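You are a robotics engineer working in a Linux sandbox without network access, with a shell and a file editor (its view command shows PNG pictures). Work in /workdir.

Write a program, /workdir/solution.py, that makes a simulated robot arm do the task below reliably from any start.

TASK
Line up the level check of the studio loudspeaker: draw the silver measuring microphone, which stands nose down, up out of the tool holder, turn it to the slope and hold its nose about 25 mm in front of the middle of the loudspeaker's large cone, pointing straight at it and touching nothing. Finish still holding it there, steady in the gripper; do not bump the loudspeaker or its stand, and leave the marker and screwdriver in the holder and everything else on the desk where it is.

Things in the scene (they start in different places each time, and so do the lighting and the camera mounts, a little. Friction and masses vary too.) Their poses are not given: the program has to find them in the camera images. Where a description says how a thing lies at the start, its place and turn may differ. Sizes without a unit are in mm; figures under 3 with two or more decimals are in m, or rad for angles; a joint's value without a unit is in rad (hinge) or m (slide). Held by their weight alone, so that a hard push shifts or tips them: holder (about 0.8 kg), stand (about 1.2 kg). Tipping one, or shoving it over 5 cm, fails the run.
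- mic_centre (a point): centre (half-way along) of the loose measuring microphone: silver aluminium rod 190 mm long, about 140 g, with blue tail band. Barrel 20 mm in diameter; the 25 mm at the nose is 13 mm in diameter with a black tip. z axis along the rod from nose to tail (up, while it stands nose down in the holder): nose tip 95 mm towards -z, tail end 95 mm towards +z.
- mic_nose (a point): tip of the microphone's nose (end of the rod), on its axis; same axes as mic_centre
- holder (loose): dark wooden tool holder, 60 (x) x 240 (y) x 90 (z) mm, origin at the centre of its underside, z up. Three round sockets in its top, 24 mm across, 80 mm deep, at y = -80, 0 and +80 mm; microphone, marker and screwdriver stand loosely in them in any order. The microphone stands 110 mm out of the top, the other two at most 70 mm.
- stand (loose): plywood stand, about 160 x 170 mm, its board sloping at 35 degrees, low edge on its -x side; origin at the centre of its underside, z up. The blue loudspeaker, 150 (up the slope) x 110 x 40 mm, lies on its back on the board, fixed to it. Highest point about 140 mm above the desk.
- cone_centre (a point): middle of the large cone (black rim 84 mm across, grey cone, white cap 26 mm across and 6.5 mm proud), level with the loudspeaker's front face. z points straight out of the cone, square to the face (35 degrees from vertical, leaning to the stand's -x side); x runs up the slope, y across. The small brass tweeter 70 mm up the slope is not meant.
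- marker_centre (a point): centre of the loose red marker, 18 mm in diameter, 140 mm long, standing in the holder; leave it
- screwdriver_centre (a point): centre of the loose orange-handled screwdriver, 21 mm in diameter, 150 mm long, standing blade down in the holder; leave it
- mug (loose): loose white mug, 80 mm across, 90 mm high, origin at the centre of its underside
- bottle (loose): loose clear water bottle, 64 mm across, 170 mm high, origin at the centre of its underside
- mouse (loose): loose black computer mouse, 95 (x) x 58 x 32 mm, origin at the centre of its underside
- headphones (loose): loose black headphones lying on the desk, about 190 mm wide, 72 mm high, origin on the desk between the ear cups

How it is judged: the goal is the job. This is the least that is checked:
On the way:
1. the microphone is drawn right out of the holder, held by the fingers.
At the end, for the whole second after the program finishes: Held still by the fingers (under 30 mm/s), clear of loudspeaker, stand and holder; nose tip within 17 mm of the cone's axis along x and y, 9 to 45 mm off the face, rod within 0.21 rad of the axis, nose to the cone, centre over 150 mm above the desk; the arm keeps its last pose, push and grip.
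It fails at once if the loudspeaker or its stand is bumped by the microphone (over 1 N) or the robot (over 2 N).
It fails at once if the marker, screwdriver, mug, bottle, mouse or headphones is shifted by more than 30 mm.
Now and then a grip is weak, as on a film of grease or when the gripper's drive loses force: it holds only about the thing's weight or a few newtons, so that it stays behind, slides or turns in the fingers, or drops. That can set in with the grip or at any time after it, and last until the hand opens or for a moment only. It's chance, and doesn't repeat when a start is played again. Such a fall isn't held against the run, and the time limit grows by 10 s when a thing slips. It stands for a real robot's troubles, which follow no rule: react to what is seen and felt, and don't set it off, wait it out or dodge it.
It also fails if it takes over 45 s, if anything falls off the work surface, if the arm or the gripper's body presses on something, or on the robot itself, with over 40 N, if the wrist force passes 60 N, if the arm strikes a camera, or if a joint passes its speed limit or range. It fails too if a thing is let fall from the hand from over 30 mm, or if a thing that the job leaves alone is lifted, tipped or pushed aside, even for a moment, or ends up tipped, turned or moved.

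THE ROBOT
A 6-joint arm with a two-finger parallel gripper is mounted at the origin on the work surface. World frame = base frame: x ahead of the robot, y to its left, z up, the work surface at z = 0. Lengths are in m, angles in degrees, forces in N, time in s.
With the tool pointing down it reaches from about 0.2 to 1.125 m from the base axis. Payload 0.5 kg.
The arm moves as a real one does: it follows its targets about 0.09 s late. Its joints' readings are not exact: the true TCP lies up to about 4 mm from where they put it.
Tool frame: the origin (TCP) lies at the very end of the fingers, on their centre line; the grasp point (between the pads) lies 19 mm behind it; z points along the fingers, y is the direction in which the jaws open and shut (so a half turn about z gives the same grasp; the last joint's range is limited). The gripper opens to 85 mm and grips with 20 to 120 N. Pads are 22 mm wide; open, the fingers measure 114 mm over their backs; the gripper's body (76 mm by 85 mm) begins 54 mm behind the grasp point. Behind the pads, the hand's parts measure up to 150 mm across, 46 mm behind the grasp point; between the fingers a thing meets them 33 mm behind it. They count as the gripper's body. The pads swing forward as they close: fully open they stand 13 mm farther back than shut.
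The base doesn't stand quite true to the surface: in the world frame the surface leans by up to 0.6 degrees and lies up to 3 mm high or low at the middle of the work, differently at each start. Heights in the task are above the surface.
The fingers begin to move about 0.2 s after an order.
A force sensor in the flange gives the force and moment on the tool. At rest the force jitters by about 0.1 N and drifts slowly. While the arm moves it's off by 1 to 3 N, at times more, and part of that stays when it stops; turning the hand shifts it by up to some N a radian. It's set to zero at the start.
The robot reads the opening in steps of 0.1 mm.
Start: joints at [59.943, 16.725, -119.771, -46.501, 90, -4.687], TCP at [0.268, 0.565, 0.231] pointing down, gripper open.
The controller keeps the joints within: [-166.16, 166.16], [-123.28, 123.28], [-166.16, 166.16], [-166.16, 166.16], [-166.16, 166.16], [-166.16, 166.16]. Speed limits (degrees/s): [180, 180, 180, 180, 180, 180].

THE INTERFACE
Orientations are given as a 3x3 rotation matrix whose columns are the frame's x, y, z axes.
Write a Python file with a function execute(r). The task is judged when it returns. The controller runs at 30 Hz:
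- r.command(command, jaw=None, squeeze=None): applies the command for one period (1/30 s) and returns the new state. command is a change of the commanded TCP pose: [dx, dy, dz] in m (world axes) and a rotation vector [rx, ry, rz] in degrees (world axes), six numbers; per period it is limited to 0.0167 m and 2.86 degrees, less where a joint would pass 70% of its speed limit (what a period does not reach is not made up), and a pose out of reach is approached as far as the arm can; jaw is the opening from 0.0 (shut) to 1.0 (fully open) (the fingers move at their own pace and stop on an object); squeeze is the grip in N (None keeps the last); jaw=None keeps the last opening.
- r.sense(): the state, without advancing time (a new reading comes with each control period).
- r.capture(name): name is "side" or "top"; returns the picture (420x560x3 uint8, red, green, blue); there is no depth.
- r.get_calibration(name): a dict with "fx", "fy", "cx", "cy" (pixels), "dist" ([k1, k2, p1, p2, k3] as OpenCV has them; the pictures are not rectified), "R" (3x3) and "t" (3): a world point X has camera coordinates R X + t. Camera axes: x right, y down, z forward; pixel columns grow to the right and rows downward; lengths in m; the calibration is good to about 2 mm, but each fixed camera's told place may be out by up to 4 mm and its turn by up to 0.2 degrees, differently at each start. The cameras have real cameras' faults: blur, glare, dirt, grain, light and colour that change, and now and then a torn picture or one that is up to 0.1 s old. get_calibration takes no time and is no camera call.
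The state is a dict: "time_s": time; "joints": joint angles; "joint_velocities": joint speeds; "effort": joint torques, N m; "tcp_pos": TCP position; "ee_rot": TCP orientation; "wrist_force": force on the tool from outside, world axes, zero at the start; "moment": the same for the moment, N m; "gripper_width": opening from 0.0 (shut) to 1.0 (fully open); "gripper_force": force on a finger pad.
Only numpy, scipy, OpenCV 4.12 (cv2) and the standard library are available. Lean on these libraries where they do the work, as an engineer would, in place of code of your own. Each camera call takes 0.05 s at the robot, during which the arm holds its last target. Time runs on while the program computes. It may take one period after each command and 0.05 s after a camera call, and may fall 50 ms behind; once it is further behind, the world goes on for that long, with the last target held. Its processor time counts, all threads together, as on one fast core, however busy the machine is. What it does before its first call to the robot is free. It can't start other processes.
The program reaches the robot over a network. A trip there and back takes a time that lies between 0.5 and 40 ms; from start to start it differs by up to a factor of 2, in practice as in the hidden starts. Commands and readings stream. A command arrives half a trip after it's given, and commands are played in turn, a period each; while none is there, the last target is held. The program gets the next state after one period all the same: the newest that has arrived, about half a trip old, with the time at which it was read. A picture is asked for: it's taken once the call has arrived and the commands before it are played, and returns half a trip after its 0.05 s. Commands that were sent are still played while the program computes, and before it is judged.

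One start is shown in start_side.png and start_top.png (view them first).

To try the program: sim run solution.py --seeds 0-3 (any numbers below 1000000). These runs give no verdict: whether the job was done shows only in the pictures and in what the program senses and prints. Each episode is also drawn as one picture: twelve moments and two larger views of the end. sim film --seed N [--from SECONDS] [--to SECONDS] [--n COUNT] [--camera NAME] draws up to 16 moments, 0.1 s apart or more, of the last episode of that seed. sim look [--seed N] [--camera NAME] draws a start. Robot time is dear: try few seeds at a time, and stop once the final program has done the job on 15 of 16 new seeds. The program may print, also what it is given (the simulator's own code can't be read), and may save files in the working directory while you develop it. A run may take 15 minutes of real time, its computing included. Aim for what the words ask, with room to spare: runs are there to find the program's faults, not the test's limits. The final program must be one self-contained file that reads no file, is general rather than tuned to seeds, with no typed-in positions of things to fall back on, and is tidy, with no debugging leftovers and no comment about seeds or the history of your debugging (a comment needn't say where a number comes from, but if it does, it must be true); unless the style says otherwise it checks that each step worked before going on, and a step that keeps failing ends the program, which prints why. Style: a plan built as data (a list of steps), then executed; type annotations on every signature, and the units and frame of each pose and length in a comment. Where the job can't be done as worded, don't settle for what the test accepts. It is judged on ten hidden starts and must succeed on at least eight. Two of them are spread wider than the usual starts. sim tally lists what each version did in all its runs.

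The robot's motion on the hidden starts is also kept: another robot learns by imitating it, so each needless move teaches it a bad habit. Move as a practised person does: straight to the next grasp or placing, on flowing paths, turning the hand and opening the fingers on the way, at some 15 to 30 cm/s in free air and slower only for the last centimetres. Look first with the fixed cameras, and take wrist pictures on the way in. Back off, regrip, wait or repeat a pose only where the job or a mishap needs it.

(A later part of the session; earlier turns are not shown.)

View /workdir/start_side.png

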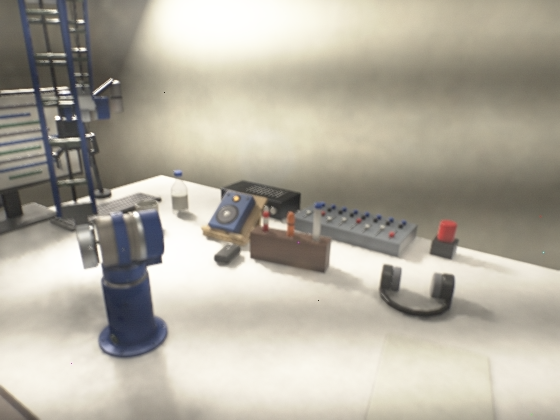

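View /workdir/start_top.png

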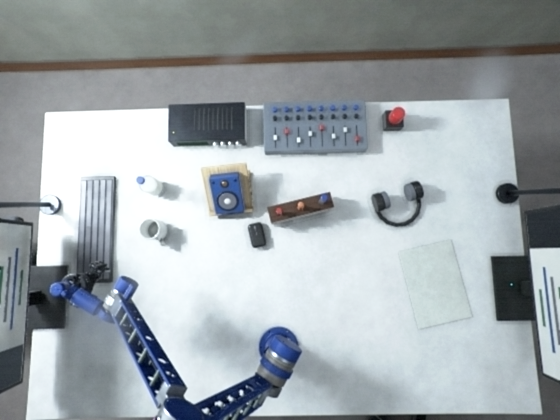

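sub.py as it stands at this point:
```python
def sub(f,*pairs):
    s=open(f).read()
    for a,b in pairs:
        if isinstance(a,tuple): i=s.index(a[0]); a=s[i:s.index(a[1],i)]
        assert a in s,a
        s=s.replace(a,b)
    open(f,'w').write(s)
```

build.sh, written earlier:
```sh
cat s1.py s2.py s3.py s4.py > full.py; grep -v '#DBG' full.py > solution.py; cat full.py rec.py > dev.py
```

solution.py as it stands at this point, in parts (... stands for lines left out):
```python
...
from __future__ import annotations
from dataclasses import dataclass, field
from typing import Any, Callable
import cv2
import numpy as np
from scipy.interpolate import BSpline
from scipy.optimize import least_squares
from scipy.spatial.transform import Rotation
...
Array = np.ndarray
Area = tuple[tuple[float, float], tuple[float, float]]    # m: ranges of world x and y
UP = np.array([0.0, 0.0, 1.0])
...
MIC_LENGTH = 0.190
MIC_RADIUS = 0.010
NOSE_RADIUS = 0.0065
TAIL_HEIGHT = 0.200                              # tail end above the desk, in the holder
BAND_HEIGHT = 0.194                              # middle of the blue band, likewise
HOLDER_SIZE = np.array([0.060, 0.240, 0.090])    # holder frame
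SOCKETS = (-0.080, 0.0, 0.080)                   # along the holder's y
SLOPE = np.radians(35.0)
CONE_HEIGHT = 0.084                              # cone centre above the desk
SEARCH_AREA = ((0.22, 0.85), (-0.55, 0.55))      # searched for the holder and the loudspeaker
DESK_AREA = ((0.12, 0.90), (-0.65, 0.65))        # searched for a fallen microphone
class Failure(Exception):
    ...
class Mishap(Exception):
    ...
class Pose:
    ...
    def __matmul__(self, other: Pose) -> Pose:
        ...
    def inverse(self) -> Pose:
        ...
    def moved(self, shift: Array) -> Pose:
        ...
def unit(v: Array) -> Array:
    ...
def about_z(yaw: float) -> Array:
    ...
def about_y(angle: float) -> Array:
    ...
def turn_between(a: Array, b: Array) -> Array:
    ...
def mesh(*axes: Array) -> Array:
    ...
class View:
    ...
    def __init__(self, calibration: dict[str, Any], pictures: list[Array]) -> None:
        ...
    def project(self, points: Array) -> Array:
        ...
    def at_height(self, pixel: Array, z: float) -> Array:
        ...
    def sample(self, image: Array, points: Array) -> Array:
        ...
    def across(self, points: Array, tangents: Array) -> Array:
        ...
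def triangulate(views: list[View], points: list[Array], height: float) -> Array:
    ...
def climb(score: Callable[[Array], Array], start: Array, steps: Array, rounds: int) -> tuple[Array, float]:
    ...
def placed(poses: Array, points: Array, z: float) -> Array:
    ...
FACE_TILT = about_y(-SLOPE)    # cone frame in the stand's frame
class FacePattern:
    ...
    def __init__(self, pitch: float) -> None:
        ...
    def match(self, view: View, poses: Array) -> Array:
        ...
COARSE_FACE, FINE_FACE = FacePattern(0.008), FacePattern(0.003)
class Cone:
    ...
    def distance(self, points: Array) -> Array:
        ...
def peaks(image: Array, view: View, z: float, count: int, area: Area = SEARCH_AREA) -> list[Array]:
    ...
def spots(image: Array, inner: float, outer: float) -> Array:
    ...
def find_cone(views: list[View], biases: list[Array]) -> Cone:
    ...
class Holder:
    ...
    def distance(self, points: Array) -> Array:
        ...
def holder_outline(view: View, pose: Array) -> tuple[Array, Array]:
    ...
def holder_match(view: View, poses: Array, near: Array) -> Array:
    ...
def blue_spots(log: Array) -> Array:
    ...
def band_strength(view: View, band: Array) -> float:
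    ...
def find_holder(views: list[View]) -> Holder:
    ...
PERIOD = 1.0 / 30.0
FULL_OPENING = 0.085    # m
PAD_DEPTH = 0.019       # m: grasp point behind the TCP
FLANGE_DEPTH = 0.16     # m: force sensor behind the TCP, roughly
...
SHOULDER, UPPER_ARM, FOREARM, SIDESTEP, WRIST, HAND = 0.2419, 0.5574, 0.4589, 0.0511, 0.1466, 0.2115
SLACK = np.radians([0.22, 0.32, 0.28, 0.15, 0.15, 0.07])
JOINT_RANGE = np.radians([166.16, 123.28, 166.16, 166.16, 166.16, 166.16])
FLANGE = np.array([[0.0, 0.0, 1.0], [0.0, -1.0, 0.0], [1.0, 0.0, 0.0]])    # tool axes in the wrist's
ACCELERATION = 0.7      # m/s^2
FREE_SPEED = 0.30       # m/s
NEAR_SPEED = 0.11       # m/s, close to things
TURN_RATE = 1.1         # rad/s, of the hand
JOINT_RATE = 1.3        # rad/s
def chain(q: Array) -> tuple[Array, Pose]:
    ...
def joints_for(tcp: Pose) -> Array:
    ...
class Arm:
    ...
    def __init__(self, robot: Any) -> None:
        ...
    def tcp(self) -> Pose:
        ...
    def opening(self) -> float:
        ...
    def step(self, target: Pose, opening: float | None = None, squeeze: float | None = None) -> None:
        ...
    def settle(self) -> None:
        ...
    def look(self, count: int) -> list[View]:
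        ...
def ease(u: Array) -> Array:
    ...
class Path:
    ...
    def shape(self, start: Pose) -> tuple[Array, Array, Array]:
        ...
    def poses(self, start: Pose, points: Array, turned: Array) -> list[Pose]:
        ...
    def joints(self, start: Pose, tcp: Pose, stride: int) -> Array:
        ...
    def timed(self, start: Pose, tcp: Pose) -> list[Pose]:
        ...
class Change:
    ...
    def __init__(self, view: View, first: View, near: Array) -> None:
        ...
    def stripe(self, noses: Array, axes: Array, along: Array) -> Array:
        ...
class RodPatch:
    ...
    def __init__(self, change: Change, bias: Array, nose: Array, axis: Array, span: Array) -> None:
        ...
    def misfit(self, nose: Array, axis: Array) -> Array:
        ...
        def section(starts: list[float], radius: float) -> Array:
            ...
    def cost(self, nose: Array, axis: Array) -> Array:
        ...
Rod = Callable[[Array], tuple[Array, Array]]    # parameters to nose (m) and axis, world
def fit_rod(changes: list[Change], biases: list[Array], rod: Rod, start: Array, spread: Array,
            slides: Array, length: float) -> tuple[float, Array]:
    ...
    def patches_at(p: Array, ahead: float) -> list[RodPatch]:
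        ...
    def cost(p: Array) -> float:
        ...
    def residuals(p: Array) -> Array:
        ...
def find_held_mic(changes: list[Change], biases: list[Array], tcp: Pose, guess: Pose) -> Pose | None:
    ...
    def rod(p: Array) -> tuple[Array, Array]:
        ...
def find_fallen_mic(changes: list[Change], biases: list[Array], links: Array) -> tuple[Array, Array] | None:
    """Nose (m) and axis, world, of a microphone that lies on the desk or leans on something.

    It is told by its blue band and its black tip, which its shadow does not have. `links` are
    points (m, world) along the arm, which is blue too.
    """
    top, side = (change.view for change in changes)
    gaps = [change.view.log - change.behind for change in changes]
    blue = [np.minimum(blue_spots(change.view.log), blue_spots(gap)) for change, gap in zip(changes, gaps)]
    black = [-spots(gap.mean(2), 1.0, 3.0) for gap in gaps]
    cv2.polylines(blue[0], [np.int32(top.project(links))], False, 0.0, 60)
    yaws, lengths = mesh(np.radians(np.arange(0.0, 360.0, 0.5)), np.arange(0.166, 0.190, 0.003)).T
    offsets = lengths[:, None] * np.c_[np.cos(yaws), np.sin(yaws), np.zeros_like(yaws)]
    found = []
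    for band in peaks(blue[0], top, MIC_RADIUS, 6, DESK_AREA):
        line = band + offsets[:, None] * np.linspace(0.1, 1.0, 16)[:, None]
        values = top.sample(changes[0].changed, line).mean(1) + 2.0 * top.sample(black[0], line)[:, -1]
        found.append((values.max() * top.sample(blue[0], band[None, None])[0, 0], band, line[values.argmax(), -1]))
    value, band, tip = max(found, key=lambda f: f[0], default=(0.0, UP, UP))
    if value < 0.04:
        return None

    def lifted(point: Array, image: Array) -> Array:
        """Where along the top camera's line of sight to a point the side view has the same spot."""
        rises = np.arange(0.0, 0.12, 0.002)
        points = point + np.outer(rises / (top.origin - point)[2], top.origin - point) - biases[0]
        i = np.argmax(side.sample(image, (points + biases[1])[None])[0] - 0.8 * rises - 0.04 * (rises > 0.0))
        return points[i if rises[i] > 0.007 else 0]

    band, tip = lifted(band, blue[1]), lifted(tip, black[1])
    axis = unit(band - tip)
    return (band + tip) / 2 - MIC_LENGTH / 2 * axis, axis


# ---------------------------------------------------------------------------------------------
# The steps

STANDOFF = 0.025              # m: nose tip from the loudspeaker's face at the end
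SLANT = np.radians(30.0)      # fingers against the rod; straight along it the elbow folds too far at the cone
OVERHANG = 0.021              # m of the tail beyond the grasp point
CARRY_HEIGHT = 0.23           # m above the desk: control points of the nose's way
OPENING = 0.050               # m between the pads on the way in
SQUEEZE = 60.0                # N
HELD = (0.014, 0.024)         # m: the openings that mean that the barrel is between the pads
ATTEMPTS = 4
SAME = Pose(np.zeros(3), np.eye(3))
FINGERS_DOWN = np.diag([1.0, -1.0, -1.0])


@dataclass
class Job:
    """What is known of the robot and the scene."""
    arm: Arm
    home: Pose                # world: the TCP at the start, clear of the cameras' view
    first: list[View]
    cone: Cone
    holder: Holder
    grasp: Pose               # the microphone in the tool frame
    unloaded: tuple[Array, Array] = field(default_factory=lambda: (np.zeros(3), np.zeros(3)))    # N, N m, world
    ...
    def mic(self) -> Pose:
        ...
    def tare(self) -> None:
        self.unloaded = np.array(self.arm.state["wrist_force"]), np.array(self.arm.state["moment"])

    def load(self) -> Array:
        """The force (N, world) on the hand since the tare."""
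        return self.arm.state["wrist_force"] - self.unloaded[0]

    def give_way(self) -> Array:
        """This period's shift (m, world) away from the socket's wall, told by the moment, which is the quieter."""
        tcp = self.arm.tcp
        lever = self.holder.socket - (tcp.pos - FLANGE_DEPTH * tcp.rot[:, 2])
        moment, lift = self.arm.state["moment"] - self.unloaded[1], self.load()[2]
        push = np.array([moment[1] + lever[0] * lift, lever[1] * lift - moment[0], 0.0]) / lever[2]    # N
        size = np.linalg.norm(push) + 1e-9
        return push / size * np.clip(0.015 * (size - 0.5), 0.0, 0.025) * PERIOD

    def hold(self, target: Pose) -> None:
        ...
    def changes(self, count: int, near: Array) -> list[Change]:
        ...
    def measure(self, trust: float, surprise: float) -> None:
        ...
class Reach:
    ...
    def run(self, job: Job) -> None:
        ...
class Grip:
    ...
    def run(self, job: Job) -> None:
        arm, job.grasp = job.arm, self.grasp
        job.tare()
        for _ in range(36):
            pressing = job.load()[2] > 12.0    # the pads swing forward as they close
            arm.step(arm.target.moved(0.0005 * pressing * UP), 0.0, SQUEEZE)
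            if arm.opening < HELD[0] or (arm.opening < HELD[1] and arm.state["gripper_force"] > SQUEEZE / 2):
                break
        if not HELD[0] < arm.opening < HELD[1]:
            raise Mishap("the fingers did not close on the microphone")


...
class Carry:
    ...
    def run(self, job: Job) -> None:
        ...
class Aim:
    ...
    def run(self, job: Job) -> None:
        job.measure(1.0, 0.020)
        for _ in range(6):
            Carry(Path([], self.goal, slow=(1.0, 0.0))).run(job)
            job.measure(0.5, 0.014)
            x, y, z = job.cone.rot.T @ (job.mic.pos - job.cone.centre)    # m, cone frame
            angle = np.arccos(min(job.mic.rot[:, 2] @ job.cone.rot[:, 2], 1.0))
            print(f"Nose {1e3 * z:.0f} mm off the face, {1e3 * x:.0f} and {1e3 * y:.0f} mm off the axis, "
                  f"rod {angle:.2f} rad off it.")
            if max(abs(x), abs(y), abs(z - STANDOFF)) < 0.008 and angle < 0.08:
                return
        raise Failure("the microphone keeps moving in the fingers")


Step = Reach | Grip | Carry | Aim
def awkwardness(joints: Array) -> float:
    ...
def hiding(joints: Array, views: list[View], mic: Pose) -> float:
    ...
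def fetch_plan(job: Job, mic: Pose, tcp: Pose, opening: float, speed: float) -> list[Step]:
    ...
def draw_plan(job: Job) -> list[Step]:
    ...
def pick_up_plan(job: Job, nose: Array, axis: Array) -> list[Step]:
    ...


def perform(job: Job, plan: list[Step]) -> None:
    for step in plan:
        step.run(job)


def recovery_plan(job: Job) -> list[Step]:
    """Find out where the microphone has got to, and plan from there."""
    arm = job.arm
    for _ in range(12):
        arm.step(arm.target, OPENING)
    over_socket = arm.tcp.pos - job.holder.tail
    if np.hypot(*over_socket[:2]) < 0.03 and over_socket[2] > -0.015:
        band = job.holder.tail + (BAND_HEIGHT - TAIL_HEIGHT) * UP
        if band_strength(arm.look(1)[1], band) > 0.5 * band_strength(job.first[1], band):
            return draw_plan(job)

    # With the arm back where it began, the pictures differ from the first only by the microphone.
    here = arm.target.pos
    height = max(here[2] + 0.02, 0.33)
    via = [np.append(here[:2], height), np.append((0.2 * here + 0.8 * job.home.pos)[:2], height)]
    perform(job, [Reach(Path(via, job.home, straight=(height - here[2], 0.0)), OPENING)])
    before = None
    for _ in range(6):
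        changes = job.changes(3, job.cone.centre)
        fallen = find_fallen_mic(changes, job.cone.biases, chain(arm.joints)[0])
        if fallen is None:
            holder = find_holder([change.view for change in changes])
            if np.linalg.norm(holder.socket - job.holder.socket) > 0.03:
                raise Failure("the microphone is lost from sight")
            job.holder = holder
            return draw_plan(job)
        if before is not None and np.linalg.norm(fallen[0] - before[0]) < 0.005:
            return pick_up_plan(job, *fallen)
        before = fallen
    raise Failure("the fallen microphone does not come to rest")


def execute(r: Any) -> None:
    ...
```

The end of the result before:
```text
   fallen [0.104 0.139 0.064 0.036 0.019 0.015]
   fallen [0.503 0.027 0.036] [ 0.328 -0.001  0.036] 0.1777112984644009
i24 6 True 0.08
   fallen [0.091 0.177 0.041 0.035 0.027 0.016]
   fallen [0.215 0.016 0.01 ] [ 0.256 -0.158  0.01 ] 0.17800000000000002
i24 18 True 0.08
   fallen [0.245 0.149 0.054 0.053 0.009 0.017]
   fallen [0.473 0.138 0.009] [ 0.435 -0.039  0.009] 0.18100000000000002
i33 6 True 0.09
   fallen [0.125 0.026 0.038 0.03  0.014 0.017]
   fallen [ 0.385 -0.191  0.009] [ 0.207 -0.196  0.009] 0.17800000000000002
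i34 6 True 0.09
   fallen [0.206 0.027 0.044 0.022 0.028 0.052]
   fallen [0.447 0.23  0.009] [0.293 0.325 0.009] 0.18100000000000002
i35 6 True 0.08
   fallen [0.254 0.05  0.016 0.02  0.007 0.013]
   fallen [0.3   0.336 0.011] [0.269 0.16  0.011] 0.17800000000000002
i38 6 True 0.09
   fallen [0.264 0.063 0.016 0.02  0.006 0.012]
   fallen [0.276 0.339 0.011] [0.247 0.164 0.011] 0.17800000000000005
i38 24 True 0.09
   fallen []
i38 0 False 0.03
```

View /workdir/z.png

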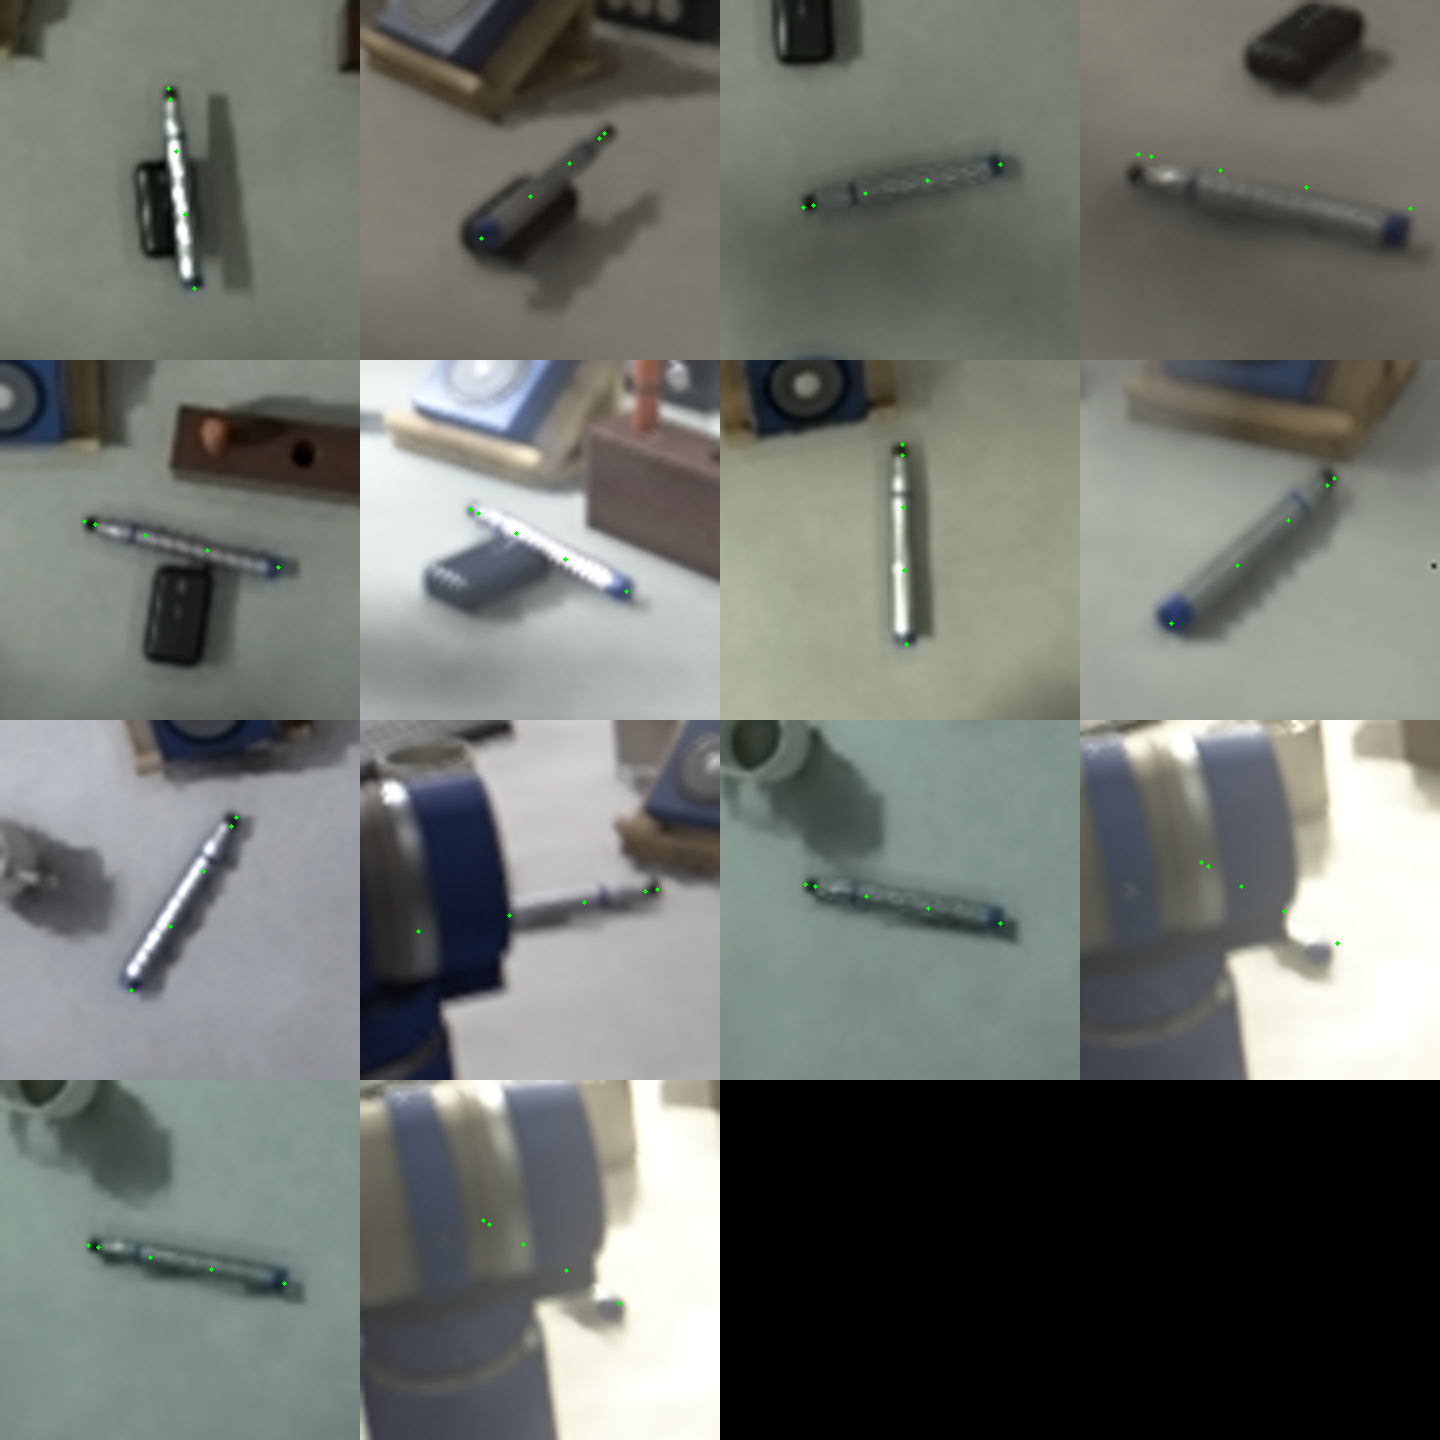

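```bash
cd /workdir; python3 - <<'E'
from sub import sub
sub('s3.py',("value < 0.04","value < 0.06"))
sub('s4.py',('arm.state["gripper_force"] > SQUEEZE / 2','arm.state["gripper_force"] > 10.0'),
(("def recovery_plan","    # With the arm back"),'''def recovery_plan(job: Job) -> list[Step]:
    """Find out where the microphone has got to, and plan from there."""
    arm = job.arm
    band = job.holder.tail + (BAND_HEIGHT - TAIL_HEIGHT) * UP

    def in_socket(view: View, first: View) -> bool:
        return band_strength(view, band) > 0.5 * band_strength(first, band)

    for _ in range(12):
        arm.step(arm.target, OPENING)
    from_tail = arm.tcp.pos - job.holder.tail
    if np.hypot(*from_tail[:2]) < 0.03 and from_tail[2] > -0.015 and in_socket(arm.look(1)[1], job.first[1]):
        return draw_plan(job)

'''),
(("    for _ in range(6):\n        changes","        if before is not None"),'''    for _ in range(12):
        changes = job.changes(3, job.cone.centre)
        views = [change.view for change in changes]
        if all(map(in_socket, views, job.first)):
            job.holder = find_holder(views)
            return draw_plan(job)
        fallen = find_fallen_mic(changes, job.cone.biases, chain(arm.joints)[0])
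        if fallen is None:
            raise Failure("the microphone is lost from sight")
'''),
(("    unloaded: tuple","\n    @property\n    def mic"),"    zero_force: Array = field(default_factory=lambda: np.zeros(3))     # N, world\n    zero_moment: Array = field(default_factory=lambda: np.zeros(3))    # N m, world\n"),
('self.unloaded = np.array','self.zero_force, self.zero_moment = np.array'),("self.unloaded[0]","self.zero_force"),("self.unloaded[1]","self.zero_moment"))
E
sh build.sh; awk 'length>120{print FILENAME": "FNR}' solution.py; sed -n '1,75p;330,2000p' solution.py
```

```text
"""Draw the measuring microphone out of its holder and hold it in front of the loudspeaker's cone.

Lengths are in m, angles in rad, forces in N, times in s, and points and directions in the world
(base) frame, unless a comment says otherwise. Orientations are 3x3 matrices of column axes.
"""
from __future__ import annotations

from dataclasses import dataclass, field
from typing import Any, Callable

import cv2
import numpy as np
from scipy.interpolate import BSpline
from scipy.optimize import least_squares
from scipy.spatial.transform import Rotation

cv2.setNumThreads(1)

Array = np.ndarray
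Area = tuple[tuple[float, float], tuple[float, float]]    # m: ranges of world x and y
UP = np.array([0.0, 0.0, 1.0])

# The things (m, rad)
MIC_LENGTH = 0.190
MIC_RADIUS = 0.010
NOSE_RADIUS = 0.0065
TAIL_HEIGHT = 0.200                              # tail end above the desk, in the holder
BAND_HEIGHT = 0.194                              # middle of the blue band, likewise
HOLDER_SIZE = np.array([0.060, 0.240, 0.090])    # holder frame
SOCKETS = (-0.080, 0.0, 0.080)                   # along the holder's y
SLOPE = np.radians(35.0)
CONE_HEIGHT = 0.084                              # cone centre above the desk
SEARCH_AREA = ((0.22, 0.85), (-0.55, 0.55))      # searched for the holder and the loudspeaker
DESK_AREA = ((0.12, 0.90), (-0.65, 0.65))        # searched for a fallen microphone


class Failure(Exception):
    """The job cannot go on; the message says why."""


class Mishap(Exception):
    """A step did not work, and the job is to be planned anew."""


@dataclass
class Pose:
    pos: Array    # m
    rot: Array

    def __matmul__(self, other: Pose) -> Pose:
        return Pose(self.pos + self.rot @ other.pos, self.rot @ other.rot)

    def inverse(self) -> Pose:
        return Pose(-self.rot.T @ self.pos, self.rot.T)

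    def moved(self, shift: Array) -> Pose:
        return Pose(self.pos + shift, self.rot)


def unit(v: Array) -> Array:
    return v / np.linalg.norm(v, axis=-1, keepdims=True)


def about_z(yaw: float) -> Array:
    c, s = np.cos(yaw), np.sin(yaw)
    return np.array([[c, -s, 0.0], [s, c, 0.0], [0.0, 0.0, 1.0]])


def about_y(angle: float) -> Array:
    c, s = np.cos(angle), np.sin(angle)
    return np.array([[c, 0.0, s], [0.0, 1.0, 0.0], [-s, 0.0, c]])


def turn_between(a: Array, b: Array) -> Array:
    """Rotation vector (rad, world) that takes orientation a to b."""
    mouths = [placed(pose[None], np.array([[0.0, socket, 0.0]]), HOLDER_SIZE[2])[0, 0] for pose, _ in fit]
    seen = []
    for view, image, mouth in zip(views, blue, mouths):
        xy, _ = climb(lambda p: view.sample(image, np.c_[p, np.full(len(p), BAND_HEIGHT)][None])[0],
                      mouth[:2], np.array([0.006, 0.006]), 7)
        seen.append(np.append(xy, BAND_HEIGHT))
    mouth = triangulate(views, mouths, HOLDER_SIZE[2])
    # The rod stands nearly upright, so the socket says almost as much about the tail as the band does.
    tail = (0.6 * (triangulate(views, seen, BAND_HEIGHT) + (TAIL_HEIGHT - BAND_HEIGHT) * UP)
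            + 0.4 * (mouth + (TAIL_HEIGHT - HOLDER_SIZE[2]) * UP))
    yaw = float(fit[0][0][2])
    return Holder(mouth - about_z(yaw) @ [0.0, socket, HOLDER_SIZE[2]], yaw, mouth, tail,
                  [point - mouth for point in mouths])


# ---------------------------------------------------------------------------------------------
# The arm

PERIOD = 1.0 / 30.0
FULL_OPENING = 0.085    # m
PAD_DEPTH = 0.019       # m: grasp point behind the TCP
FLANGE_DEPTH = 0.16     # m: force sensor behind the TCP, roughly
# Link lengths (m) and the joints' slack from friction (rad), fitted to the robot's readings.
SHOULDER, UPPER_ARM, FOREARM, SIDESTEP, WRIST, HAND = 0.2419, 0.5574, 0.4589, 0.0511, 0.1466, 0.2115
SLACK = np.radians([0.22, 0.32, 0.28, 0.15, 0.15, 0.07])
JOINT_RANGE = np.radians([166.16, 123.28, 166.16, 166.16, 166.16, 166.16])
FLANGE = np.array([[0.0, 0.0, 1.0], [0.0, -1.0, 0.0], [1.0, 0.0, 0.0]])    # tool axes in the wrist's
ACCELERATION = 0.7      # m/s^2
FREE_SPEED = 0.30       # m/s
NEAR_SPEED = 0.11       # m/s, close to things
TURN_RATE = 1.1         # rad/s, of the hand
JOINT_RATE = 1.3        # rad/s


def chain(q: Array) -> tuple[Array, Pose]:
    """Shoulder, elbow, the two wrist joints and the TCP (m, world), and the TCP's pose, at joints q."""
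    base = about_z(q[0])
    upper, fore, wrist = (base @ about_y(a) for a in (q[1], q[1] - q[2], q[1] - q[2] + q[3]))
    tool = wrist @ about_z(q[4] - np.pi / 2) @ FLANGE @ about_z(q[5])
    points = np.cumsum([SHOULDER * UP, UPPER_ARM * upper[:, 2], FOREARM * fore[:, 2],
                        SIDESTEP * base[:, 1] + WRIST * wrist[:, 2], HAND * tool[:, 2]], 0)
    return points, Pose(points[-1], tool)


def joints_for(tcp: Pose) -> Array:
    """Joint angles (rad) for a TCP pose in the world, elbow up as at the start."""
    centre = tcp.pos - HAND * tcp.rot[:, 2]
    q0 = np.arctan2(centre[1], centre[0]) - np.arcsin(min(SIDESTEP / np.hypot(*centre[:2]), 1.0))
    centre, rot = about_z(-q0) @ centre, about_z(-q0) @ tcp.rot
    pitch, swing = np.pi / 2 - np.arctan2(rot[0, 2], -rot[2, 2]), np.arcsin(np.clip(rot[1, 2], -1.0, 1.0))
    out, up = centre[0] - WRIST * np.sin(pitch), centre[2] - WRIST * np.cos(pitch) - SHOULDER
    cosine = (out ** 2 + up ** 2 - UPPER_ARM ** 2 - FOREARM ** 2) / (2 * UPPER_ARM * FOREARM)
    bend = np.arccos(np.clip(cosine, -1.0, 1.0))
    q1 = np.arctan2(out, up) - np.arctan2(FOREARM * np.sin(bend), UPPER_ARM + FOREARM * np.cos(bend))
    spin = (about_y(pitch) @ about_z(swing) @ FLANGE).T @ rot
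    return np.array([q0, q1, -bend, pitch - q1 - bend, swing + np.pi / 2, np.arctan2(spin[1, 0], spin[0, 0])])


class Arm:
    """The robot, with the TCP pose that is wanted of it."""

    def __init__(self, robot: Any) -> None:
        self.robot = robot
        self.state = robot.sense()
        self.target = self.sent = self.tcp    # world
        self.joints = joints_for(self.target)

    @property
    def tcp(self) -> Pose:
        """The measured TCP pose, world."""
        return Pose(np.array(self.state["tcp_pos"]), np.array(self.state["ee_rot"]))

    @property
    def opening(self) -> float:
        """Between the pads, m."""
        return self.state["gripper_width"] * FULL_OPENING

    def step(self, target: Pose, opening: float | None = None, squeeze: float | None = None) -> None:
        """One period towards a TCP pose (world), each moving joint led by its slack so that paths stay true."""
        joints = joints_for(target)
        heading = np.clip((joints - self.joints) / np.radians(0.03), -1.0, 1.0)
        lead = chain(joints + SLACK * heading)[1]
        move, turn = lead.pos - self.sent.pos, turn_between(self.sent.rot, lead.rot)
        share = 1.0 / max(1.0, np.linalg.norm(move) / 0.016, np.linalg.norm(turn) / 0.048)
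        jaw = None if opening is None else opening / FULL_OPENING
        self.state = self.robot.command(np.r_[move, np.degrees(turn)] * share, jaw, squeeze)
        self.sent = Pose(self.sent.pos + share * move, Rotation.from_rotvec(share * turn).as_matrix() @ self.sent.rot)
        self.target, self.joints = target, joints

    def settle(self) -> None:
        """Let the arm, which follows late, arrive."""
        for _ in range(4):
            self.step(self.target)

    def look(self, count: int) -> list[View]:
        """The top and the side view, each from `count` (1 or 3) pictures."""
        views = [View(self.robot.get_calibration(name), [self.robot.capture(name) for _ in range(count)])
                 for name in ("top", "side")]
        self.state = self.robot.sense()
        return views


def ease(u: Array) -> Array:
    u = np.clip(u, 0.0, 1.0)
    return u * u * (3.0 - 2.0 * u)


@dataclass
class Path:
    """A smooth way for a frame that the hand carries: its own, or the microphone's."""
    via: list[Array]                              # m, world: control points of a spline
    goal: Pose                                    # world
    slow: tuple[float, float] = (0.0, 0.0)        # m at the start and at the end that are taken slowly
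    straight: tuple[float, float] = (0.0, 0.0)    # m at the start and at the end without turning
    slow_speed: float = NEAR_SPEED                # m/s

    def shape(self, start: Pose) -> tuple[Array, Array, Array]:
        """Dense points (m, world), the distance along the way (m) and the share of the turn done."""
        controls = np.array([start.pos, *self.via, self.goal.pos])
        degree = min(2, len(controls) - 1)
        knots = np.r_[np.zeros(degree), np.linspace(0, 1, len(controls) - degree + 1), np.ones(degree)]
        points = BSpline(knots, controls, degree)(np.linspace(0, 1, 241))
        s = np.r_[0.0, np.cumsum(np.linalg.norm(np.diff(points, axis=0), axis=1) + 1e-7)]
        before, after = np.array(self.straight) * min(1.0, 0.7 * s[-1] / (sum(self.straight) + 1e-9))
        return points, s, ease((s - before) / (s[-1] - before - after))

    def poses(self, start: Pose, points: Array, turned: Array) -> list[Pose]:
        turns = Rotation.from_rotvec(np.outer(turned, turn_between(start.rot, self.goal.rot)))
        return [Pose(point, rot) for point, rot in zip(points, turns.as_matrix() @ start.rot)]

    def joints(self, start: Pose, tcp: Pose, stride: int) -> Array:
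        """Joint angles (rad) at every stride-th point; `tcp` is the TCP's pose in the carried frame."""
        points, _, turned = self.shape(start)
        poses = self.poses(start, points[::stride], turned[::stride])
        return np.unwrap([joints_for(pose @ tcp) for pose in poses], axis=0)

    def timed(self, start: Pose, tcp: Pose) -> list[Pose]:
        """One pose (world) of the carried frame per period, within the limits of speed and acceleration."""
        points, s, turned = self.shape(start)
        angle = np.linalg.norm(turn_between(start.rot, self.goal.rot))
        bend = np.linalg.norm(np.gradient(np.gradient(points, s, axis=0), s, axis=0), axis=1)
        gearing = np.abs(np.gradient(self.joints(start, tcp, 8), s[::8], axis=0)).max(1)    # rad/m
        limit = np.min([np.where((s < self.slow[0]) | (s > s[-1] - self.slow[1]), self.slow_speed, FREE_SPEED),
                        TURN_RATE / (angle * np.gradient(turned, s) + 1e-9),
                        JOINT_RATE / (np.interp(s, s[::8], gearing) + 1e-9),
                        np.sqrt(1.5 * ACCELERATION / (bend + 1e-9))], 0)
        limit[[0, -1]] = 0.0
        speed = np.sqrt((limit ** 2 + 2 * ACCELERATION * np.abs(s[:, None] - s)).min(1))
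        t = np.r_[0.0, np.cumsum(2 * np.diff(s) / (speed[1:] + speed[:-1]))]
        along = np.interp(np.arange(-2 * PERIOD, t[-1] + 4 * PERIOD, PERIOD), t, s)
        along = np.convolve(along, np.ones(4) / 4, "valid")
        return self.poses(start, np.stack([np.interp(along, s, c) for c in points.T], 1),
                          np.interp(along, s, turned))


# ---------------------------------------------------------------------------------------------
# The microphone out of the holder. Its frame has the origin at the nose tip and z towards the tail.

class Change:
    """What a view shows that its first picture did not, with the light matched round a world point."""

    def __init__(self, view: View, first: View, near: Array) -> None:
        self.view = view
        size = view.image.shape[1::-1]
        low, high = (np.clip(view.project(near).astype(int) + margin, 0, size) for margin in (-70, 70))
        window = np.s_[low[1]:high[1]:2, low[0]:high[0]:2]
        self.behind = first.log + np.median((view.log[window] - first.log[window]).reshape(-1, 3), 0)
        gap = cv2.GaussianBlur(view.log - self.behind, (0, 0), 0.7)
        squared = cv2.transform(gap * gap, np.full((1, 3), 1 / 3, np.float32))
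        self.changed = squared / (squared + 0.1 ** 2 + 4.0 * float(np.median(squared[window])))    # 0 to 1

    def stripe(self, noses: Array, axes: Array, along: Array) -> Array:
        """How clearly a new stripe of the barrel's width (up to 1) lies along each rod (world)."""
        grid = mesh(along, np.array([-0.017, -0.007, 0.0, 0.007, 0.017]))
        points = (noses[:, None] + grid[:, :1] * axes[:, None]
                  + grid[:, 1:] * self.view.across(noses, axes)[:, None])
        changed = self.view.sample(self.changed, points).reshape(len(noses), -1, 5)
        return changed.mean(1) @ np.array([-0.5, 0.35, 0.3, 0.35, -0.5])


class RodPatch:
    """The pixels round a rod, explained as the rod painted over the (perhaps shaded) first picture."""

    def __init__(self, change: Change, bias: Array, nose: Array, axis: Array, span: Array) -> None:
        """The patch covers `span` (m) along `axis` from `nose`, which the camera misplaces by `bias` (world)."""
        self.view, self.bias = change.view, bias
        self.pixel_size = (self.view.rot @ nose + self.view.shift)[2] / self.view.focal[0]    # m
        ends = self.view.project(nose + bias + np.outer(span, axis))
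        sideways = unit(ends[1] - ends[0])[::-1] * [1, -1] * 0.021 / self.pixel_size
        mask = np.zeros(self.view.image.shape[:2], np.uint8)
        cv2.fillConvexPoly(mask, np.int32(np.round([*(ends + sideways), *(ends[::-1] - sideways)])), 1)
        rows, cols = np.nonzero(mask)
        if not rows.size:
            raise Failure("the microphone is outside a camera's view")
        self.pixels = np.c_[cols, rows].astype(float)
        self.share = (self.pixels - ends[0]) @ (ends[1] - ends[0]) / ((ends[1] - ends[0]) ** 2).sum()
        shading = np.maximum(1.0 - np.abs(4.0 * self.share[:, None] - np.arange(5)), 0.0)
        # Blur mixes light, which goes as about the square of a pixel's value.
        values = np.exp(self.view.log[rows, cols].T.astype(float))
        self.now = values ** 2
        self.behind = np.exp(2.0 * change.behind[rows, cols].T)[..., None] * shading
        self.scale = 0.5 / values.mean(0) / (0.025 * (values.mean(0) + values.mean()) + 1.0)
        self.trust = np.ones(len(rows))

    def misfit(self, nose: Array, axis: Array) -> Array:
        """Residuals (3, pixels), about 1 where they match, for the best colours of this rod (world)."""
        tip, further = self.view.project(self.bias + np.array([nose, nose + 0.08 * axis]))
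        direction = (further - tip) * self.pixel_size / 0.08
        shortening = np.linalg.norm(direction)
        a, b = direction / shortening
        along, across = ((self.pixels - tip) * self.pixel_size @ np.array([[a, -b], [b, a]])).T
        facing = abs(axis @ unit(nose - self.view.origin))
        blur = 1.07 * self.pixel_size

        def section(starts: list[float], radius: float) -> Array:
            """How far each pixel is covered by a cylinder that begins at each start (m from the tip)."""
            bulge = facing * np.sqrt(np.maximum(radius ** 2 - across ** 2, 0.0))
            return ((1 + np.tanh((along + bulge - shortening * np.array(starts)[:, None]) / blur))
                    * (np.tanh((radius - across) / blur) + np.tanh((radius + across) / blur)) / 4)
< truncated lines 295-405 >
...-------------------------------------
# The steps

STANDOFF = 0.025              # m: nose tip from the loudspeaker's face at the end
SLANT = np.radians(30.0)      # fingers against the rod; straight along it the elbow folds too far at the cone
OVERHANG = 0.021              # m of the tail beyond the grasp point
CARRY_HEIGHT = 0.23           # m above the desk: control points of the nose's way
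OPENING = 0.050               # m between the pads on the way in
SQUEEZE = 60.0                # N
HELD = (0.014, 0.024)         # m: the openings that mean that the barrel is between the pads
ATTEMPTS = 4
SAME = Pose(np.zeros(3), np.eye(3))
FINGERS_DOWN = np.diag([1.0, -1.0, -1.0])


@dataclass
class Job:
    """What is known of the robot and the scene."""
    arm: Arm
    home: Pose                # world: the TCP at the start, clear of the cameras' view
    first: list[View]
    cone: Cone
    holder: Holder
    grasp: Pose               # the microphone in the tool frame
    zero_force: Array = field(default_factory=lambda: np.zeros(3))     # N, world
    zero_moment: Array = field(default_factory=lambda: np.zeros(3))    # N m, world

    @property
    def mic(self) -> Pose:
        """The held microphone, world."""
        return self.arm.tcp @ self.grasp

    def tare(self) -> None:
        self.zero_force, self.zero_moment = np.array(self.arm.state["wrist_force"]), np.array(self.arm.state["moment"])

    def load(self) -> Array:
        """The force (N, world) on the hand since the tare."""
        return self.arm.state["wrist_force"] - self.zero_force

    def give_way(self) -> Array:
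        """This period's shift (m, world) away from the socket's wall, told by the moment, which is the quieter."""
        tcp = self.arm.tcp
        lever = self.holder.socket - (tcp.pos - FLANGE_DEPTH * tcp.rot[:, 2])
        moment, lift = self.arm.state["moment"] - self.zero_moment, self.load()[2]
        push = np.array([moment[1] + lever[0] * lift, lever[1] * lift - moment[0], 0.0]) / lever[2]    # N
        size = np.linalg.norm(push) + 1e-9
        return push / size * np.clip(0.015 * (size - 0.5), 0.0, 0.025) * PERIOD

    def hold(self, target: Pose) -> None:
        """One period towards a TCP pose (world), minding the grip."""
        self.arm.step(target)
        if self.arm.opening < HELD[0]:
            raise Mishap("the microphone slipped out of the fingers")

    def changes(self, count: int, near: Array) -> list[Change]:
        return [Change(view, first, near) for view, first in zip(self.arm.look(count), self.first)]

    def measure(self, trust: float, surprise: float) -> None:
        """Update the grasp from the cameras.

        A change of the nose's place under `surprise` (m) is weighed with `trust` (0 to 1) against
        what was known. A greater one is a slip, if more pictures bear it out.
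        """
        for count in (1, 3):
            changes = self.changes(count, self.mic.pos)
            known = self.mic
            seen = find_held_mic(changes, self.cone.biases, self.arm.tcp, known)
            if seen is not None and np.linalg.norm(seen.pos - known.pos) < surprise:
                turn = Rotation.from_rotvec(trust * turn_between(known.rot, seen.rot)).as_matrix()
                seen = Pose(known.pos + trust * (seen.pos - known.pos), turn @ known.rot)
                break
        if seen is None:
            print("The cameras do not show the microphone clearly; going by the fingers alone.")
        else:
            self.grasp = self.arm.tcp.inverse() @ seen
        self.hold(self.arm.target)


@dataclass
class Reach:
    """Move the empty hand, opening it on the way."""
    path: Path        # of the TCP
    opening: float    # m

    def run(self, job: Job) -> None:
        for i, pose in enumerate(self.path.timed(job.arm.target, SAME)):
            if i == 0 or np.linalg.norm(pose.pos - self.path.goal.pos) > 0.05:
                job.tare()    # the sensor's zero wanders on a long way
            job.arm.step(pose, self.opening)
            if np.linalg.norm(job.load()) > 10.0:
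                job.arm.step(job.arm.tcp.moved(0.005 * unit(job.load())))
                raise Mishap("the hand ran into something")
        job.arm.settle()
        if np.linalg.norm(job.arm.tcp.pos - self.path.goal.pos) > 0.012:
            raise Mishap("the hand did not get to its place")


@dataclass
class Grip:
    """Close the fingers on the barrel."""
    grasp: Pose    # the microphone in the tool frame

    def run(self, job: Job) -> None:
        arm, job.grasp = job.arm, self.grasp
        job.tare()
        for _ in range(36):
            pressing = job.load()[2] > 12.0    # the pads swing forward as they close
            arm.step(arm.target.moved(0.0005 * pressing * UP), 0.0, SQUEEZE)
            if arm.opening < HELD[0] or (arm.opening < HELD[1] and arm.state["gripper_force"] > 10.0):
                break
        if not HELD[0] < arm.opening < HELD[1]:
            raise Mishap("the fingers did not close on the microphone")


@dataclass
class Carry:
    """Move the held microphone, giving way to the socket while its nose is inside."""
    path: Path    # of the microphone

    def run(self, job: Job) -> None:
        tcp, shift = job.grasp.inverse(), np.zeros(3)
        for pose in self.path.timed(job.arm.target @ job.grasp, tcp):
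            from_socket = pose.pos - job.holder.socket
            if np.hypot(*from_socket[:2]) > 0.02:
                shift *= 0.9
            elif from_socket[2] < 0.01:
                shift += job.give_way()
            job.hold(pose.moved(shift) @ tcp)
        job.arm.settle()


@dataclass
class Aim:
    """See how the microphone sits in the fingers, bring it to its place, and see that it is there."""
    goal: Pose    # world, of the microphone

    def run(self, job: Job) -> None:
        job.measure(1.0, 0.020)
        for _ in range(6):
            Carry(Path([], self.goal, slow=(1.0, 0.0))).run(job)
            job.measure(0.5, 0.014)
            x, y, z = job.cone.rot.T @ (job.mic.pos - job.cone.centre)    # m, cone frame
            angle = np.arccos(min(job.mic.rot[:, 2] @ job.cone.rot[:, 2], 1.0))
            print(f"Nose {1e3 * z:.0f} mm off the face, {1e3 * x:.0f} and {1e3 * y:.0f} mm off the axis, "
                  f"rod {angle:.2f} rad off it.")
            if max(abs(x), abs(y), abs(z - STANDOFF)) < 0.008 and angle < 0.08:
                return
        raise Failure("the microphone keeps moving in the fingers")


Step = Reach | Grip | Carry | Aim


# ---------------------------------------------------------------------------------------------
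# The plans

def awkwardness(joints: Array) -> float:
    """A cost of a way in joint angles (rad): its length, nearness to the joints' ends, and a low wrist."""
    margin = (JOINT_RANGE - np.abs(joints)).min()
    lowest = min(chain(q)[0][2:4, 2].min() for q in joints)    # m above the desk
    return (0.4 * np.abs(np.diff(joints, axis=0)).sum() + 25.0 * max(0.0, np.radians(11.0) - margin)
            + 1e3 * (margin < np.radians(2.0)) + 60.0 * max(0.0, 0.26 - lowest))


def hiding(joints: Array, views: list[View], mic: Pose) -> float:
    """A cost of the arm's standing between the cameras and the front of the microphone (world)."""
    _, elbow, wrist, hand, tcp = chain(joints)[0]
    body = np.linspace([elbow, wrist, hand], [wrist, hand, tcp + 0.45 * (hand - tcp)], 6).reshape(-1, 3)
    front = mic.pos + 0.04 * mic.rot[:, 2]
    gaps = [np.linalg.norm(np.cross(body - front, unit(view.origin - front)), axis=1).min() for view in views]
    return sum(20.0 * max(0.0, 0.085 - gap) for gap in gaps)


def fetch_plan(job: Job, mic: Pose, tcp: Pose, opening: float, speed: float) -> list[Step]:
    """Grip a microphone at `mic` with the hand at `tcp` (both world), and take it to the cone.

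    The hand comes in `opening` (m) wide and covers the last stretch at `speed` (m/s).
    The half turn of the hand and the roll about the rod are free. The roll is chosen for an easy
    posture and, if that allows, so that the rod's weight rests on a pad instead of twisting it.
    """
    start, cone, out = job.arm.target, job.cone, job.cone.rot[:, 2]
    over = np.append(tcp.pos[:2], max(tcp.pos[2] + 0.13, 0.26))
    if np.linalg.norm((tcp.pos - start.pos)[:2]) > 0.08:
        via = [np.append((0.8 * start.pos + 0.2 * tcp.pos)[:2], max(start.pos[2], over[2])), over, tcp.pos + 0.03 * UP]
        straight = (0.0, over[2] - tcp.pos[2] - 0.05)
    else:
        via, straight = [np.append(tcp.pos[:2], start.pos[2])], (0.0, 0.0)
    # Stop to look where the nose is still clear even if the rod has slid to the pads' end.
    behind_pads = MIC_LENGTH - (tcp.pos - PAD_DEPTH * tcp.rot[:, 2] - mic.pos) @ mic.rot[:, 2]
    lookout = cone.centre + (STANDOFF + behind_pads + 0.018) * out
    lead_in = lookout + 0.06 * out
    way = [mic.pos + 0.03 * UP, np.append(mic.pos[:2], CARRY_HEIGHT),
           np.append(lead_in[:2], max(lead_in[2], CARRY_HEIGHT - 0.02))]
    options = []
    for half_turn in (0.0, np.pi):
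        hand = Pose(tcp.pos, tcp.rot @ about_z(half_turn))
        reach = Path(via, hand, slow=(0.0, 0.035), straight=straight, slow_speed=speed)
        reach_cost = awkwardness(reach.joints(start, SAME, 40))
        grasp = hand.inverse() @ mic
        for roll in np.radians(np.arange(-90.0, 91.0, 22.5)):
            goal = Pose(cone.centre + STANDOFF * out, cone.rot @ about_z(roll))
            carry = Path(way, Pose(lookout, goal.rot), slow=(0.07, 0.01), straight=(0.14, 0.01))
            last = joints_for(goal @ grasp.inverse())
            joints = np.unwrap(np.vstack([carry.joints(mic, grasp.inverse(), 40), last]), axis=0)
            twist = abs(behind_pads - MIC_LENGTH / 2) * np.cos(roll)
            cost = reach_cost + awkwardness(joints) + hiding(last, job.first, goal) + 35.0 * twist
            options.append((cost, [Reach(reach, opening), Grip(grasp), Carry(carry), Aim(goal)]))
    cost, plan = min(options, key=lambda option: option[0])
    if cost > 1e3:
        raise Failure("the arm cannot take the microphone from there to the cone")
    return plan


def draw_plan(job: Job) -> list[Step]:
    """Fetch the microphone from the holder, with the jaws closing along the holder's steady length."""
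    mic = Pose(job.holder.tail - MIC_LENGTH * UP, about_z(job.holder.yaw))
    rot = mic.rot @ about_y(SLANT) @ FINGERS_DOWN
    return fetch_plan(job, mic, Pose(job.holder.tail - OVERHANG * UP + PAD_DEPTH * rot[:, 2], rot), OPENING, NEAR_SPEED)


def pick_up_plan(job: Job, nose: Array, axis: Array) -> list[Step]:
    """Fetch a fallen microphone (world) from above, at the place along it with the most room."""
    jaws = unit(np.cross(axis, UP))
    mic = Pose(nose, np.column_stack([np.cross(jaws, axis), jaws, axis]))
    down = np.column_stack([np.cross(UP, jaws), jaws, -UP])
    sides = np.linspace(-1.0, 1.0, 5)
    fingers = mesh(0.012 * sides, 0.033 * sides, np.array([0.0, -0.03]))    # m, tool frame
    hand = np.vstack([fingers, mesh(0.018 * sides, 0.075 * sides, np.array([-0.058, -0.072])),
                      mesh(0.040 * sides, 0.043 * sides, np.array([-0.075, -0.15]))])
    top = job.first[0]
    desk = np.median(top.sample(top.log, nose + mesh(0.15 * sides, 0.15 * sides, np.zeros(1))[None]).mean(2))
    options = []
    for along, lean in mesh(np.arange(0.080, 0.171, 0.010), np.radians([0.0, -20.0, 20.0])):
        rot = down @ about_y(lean)
        centre = nose + along * axis
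        pos = centre + min(0.008, centre[2] - 0.003 - 0.011 * abs(np.sin(lean))) * rot[:, 2]
        points = pos + hand @ rot.T
        room = min(job.cone.distance(points).min(), job.holder.distance(points).min())
        # The dark things on the desk, such as the mouse, show as how far the first picture falls below the desk.
        clutter = max(0.0, desk - top.sample(top.log, points[None, :len(fingers)])[0].mean(1).min())
        folded = max(0.0, -joints_for(Pose(pos, rot))[2] - np.radians(155.0))
        if room > 0.002:
            merit = min(room, 0.02) - 0.04 * clutter - 0.1 * abs(along - 0.12) - 0.02 * abs(lean) - 0.5 * folded
            options.append((merit, Pose(pos, rot)))
    if not options or job.cone.distance(nose + np.outer(np.linspace(0, MIC_LENGTH, 10), axis)).min() < 0.0:
        raise Failure("the microphone fell where it cannot be taken without bumping the stand or the holder")
    return fetch_plan(job, mic, max(options, key=lambda option: option[0])[1], 0.040, 0.03)


def perform(job: Job, plan: list[Step]) -> None:
    for step in plan:
        step.run(job)


def recovery_plan(job: Job) -> list[Step]:
    """Find out where the microphone has got to, and plan from there."""
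    arm = job.arm
    band = job.holder.tail + (BAND_HEIGHT - TAIL_HEIGHT) * UP

    def in_socket(view: View, first: View) -> bool:
        return band_strength(view, band) > 0.5 * band_strength(first, band)

    for _ in range(12):
        arm.step(arm.target, OPENING)
    from_tail = arm.tcp.pos - job.holder.tail
    if np.hypot(*from_tail[:2]) < 0.03 and from_tail[2] > -0.015 and in_socket(arm.look(1)[1], job.first[1]):
        return draw_plan(job)

    # With the arm back where it began, the pictures differ from the first only by the microphone.
    here = arm.target.pos
    height = max(here[2] + 0.02, 0.33)
    via = [np.append(here[:2], height), np.append((0.2 * here + 0.8 * job.home.pos)[:2], height)]
    perform(job, [Reach(Path(via, job.home, straight=(height - here[2], 0.0)), OPENING)])
    before = None
    for _ in range(12):
        changes = job.changes(3, job.cone.centre)
        views = [change.view for change in changes]
        if all(map(in_socket, views, job.first)):
            job.holder = find_holder(views)
            return draw_plan(job)
        fallen = find_fallen_mic(changes, job.cone.biases, chain(arm.joints)[0])
        if fallen is None:
            raise Failure("the microphone is lost from sight")
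        if before is not None and np.linalg.norm(fallen[0] - before[0]) < 0.005:
            return pick_up_plan(job, *fallen)
        before = fallen
    raise Failure("the fallen microphone does not come to rest")


def execute(r: Any) -> None:
    arm = Arm(r)
    views = arm.look(3)
    try:
        holder = find_holder(views)
        job = Job(arm, arm.target, views, find_cone(views, holder.biases), holder, SAME)
        mishap = None
        for _ in range(ATTEMPTS):
            try:
                perform(job, draw_plan(job) if mishap is None else recovery_plan(job))
                print("Done: the microphone is held in front of the cone.")
                return
            except Mishap as trouble:
                mishap = trouble
                print(f"At {arm.state['time_s']:.1f} s: {mishap}.")
        raise Failure(f"after {ATTEMPTS} attempts, {mishap}")
    except Failure as failure:
        print(f"Stopped: {failure}.")
```

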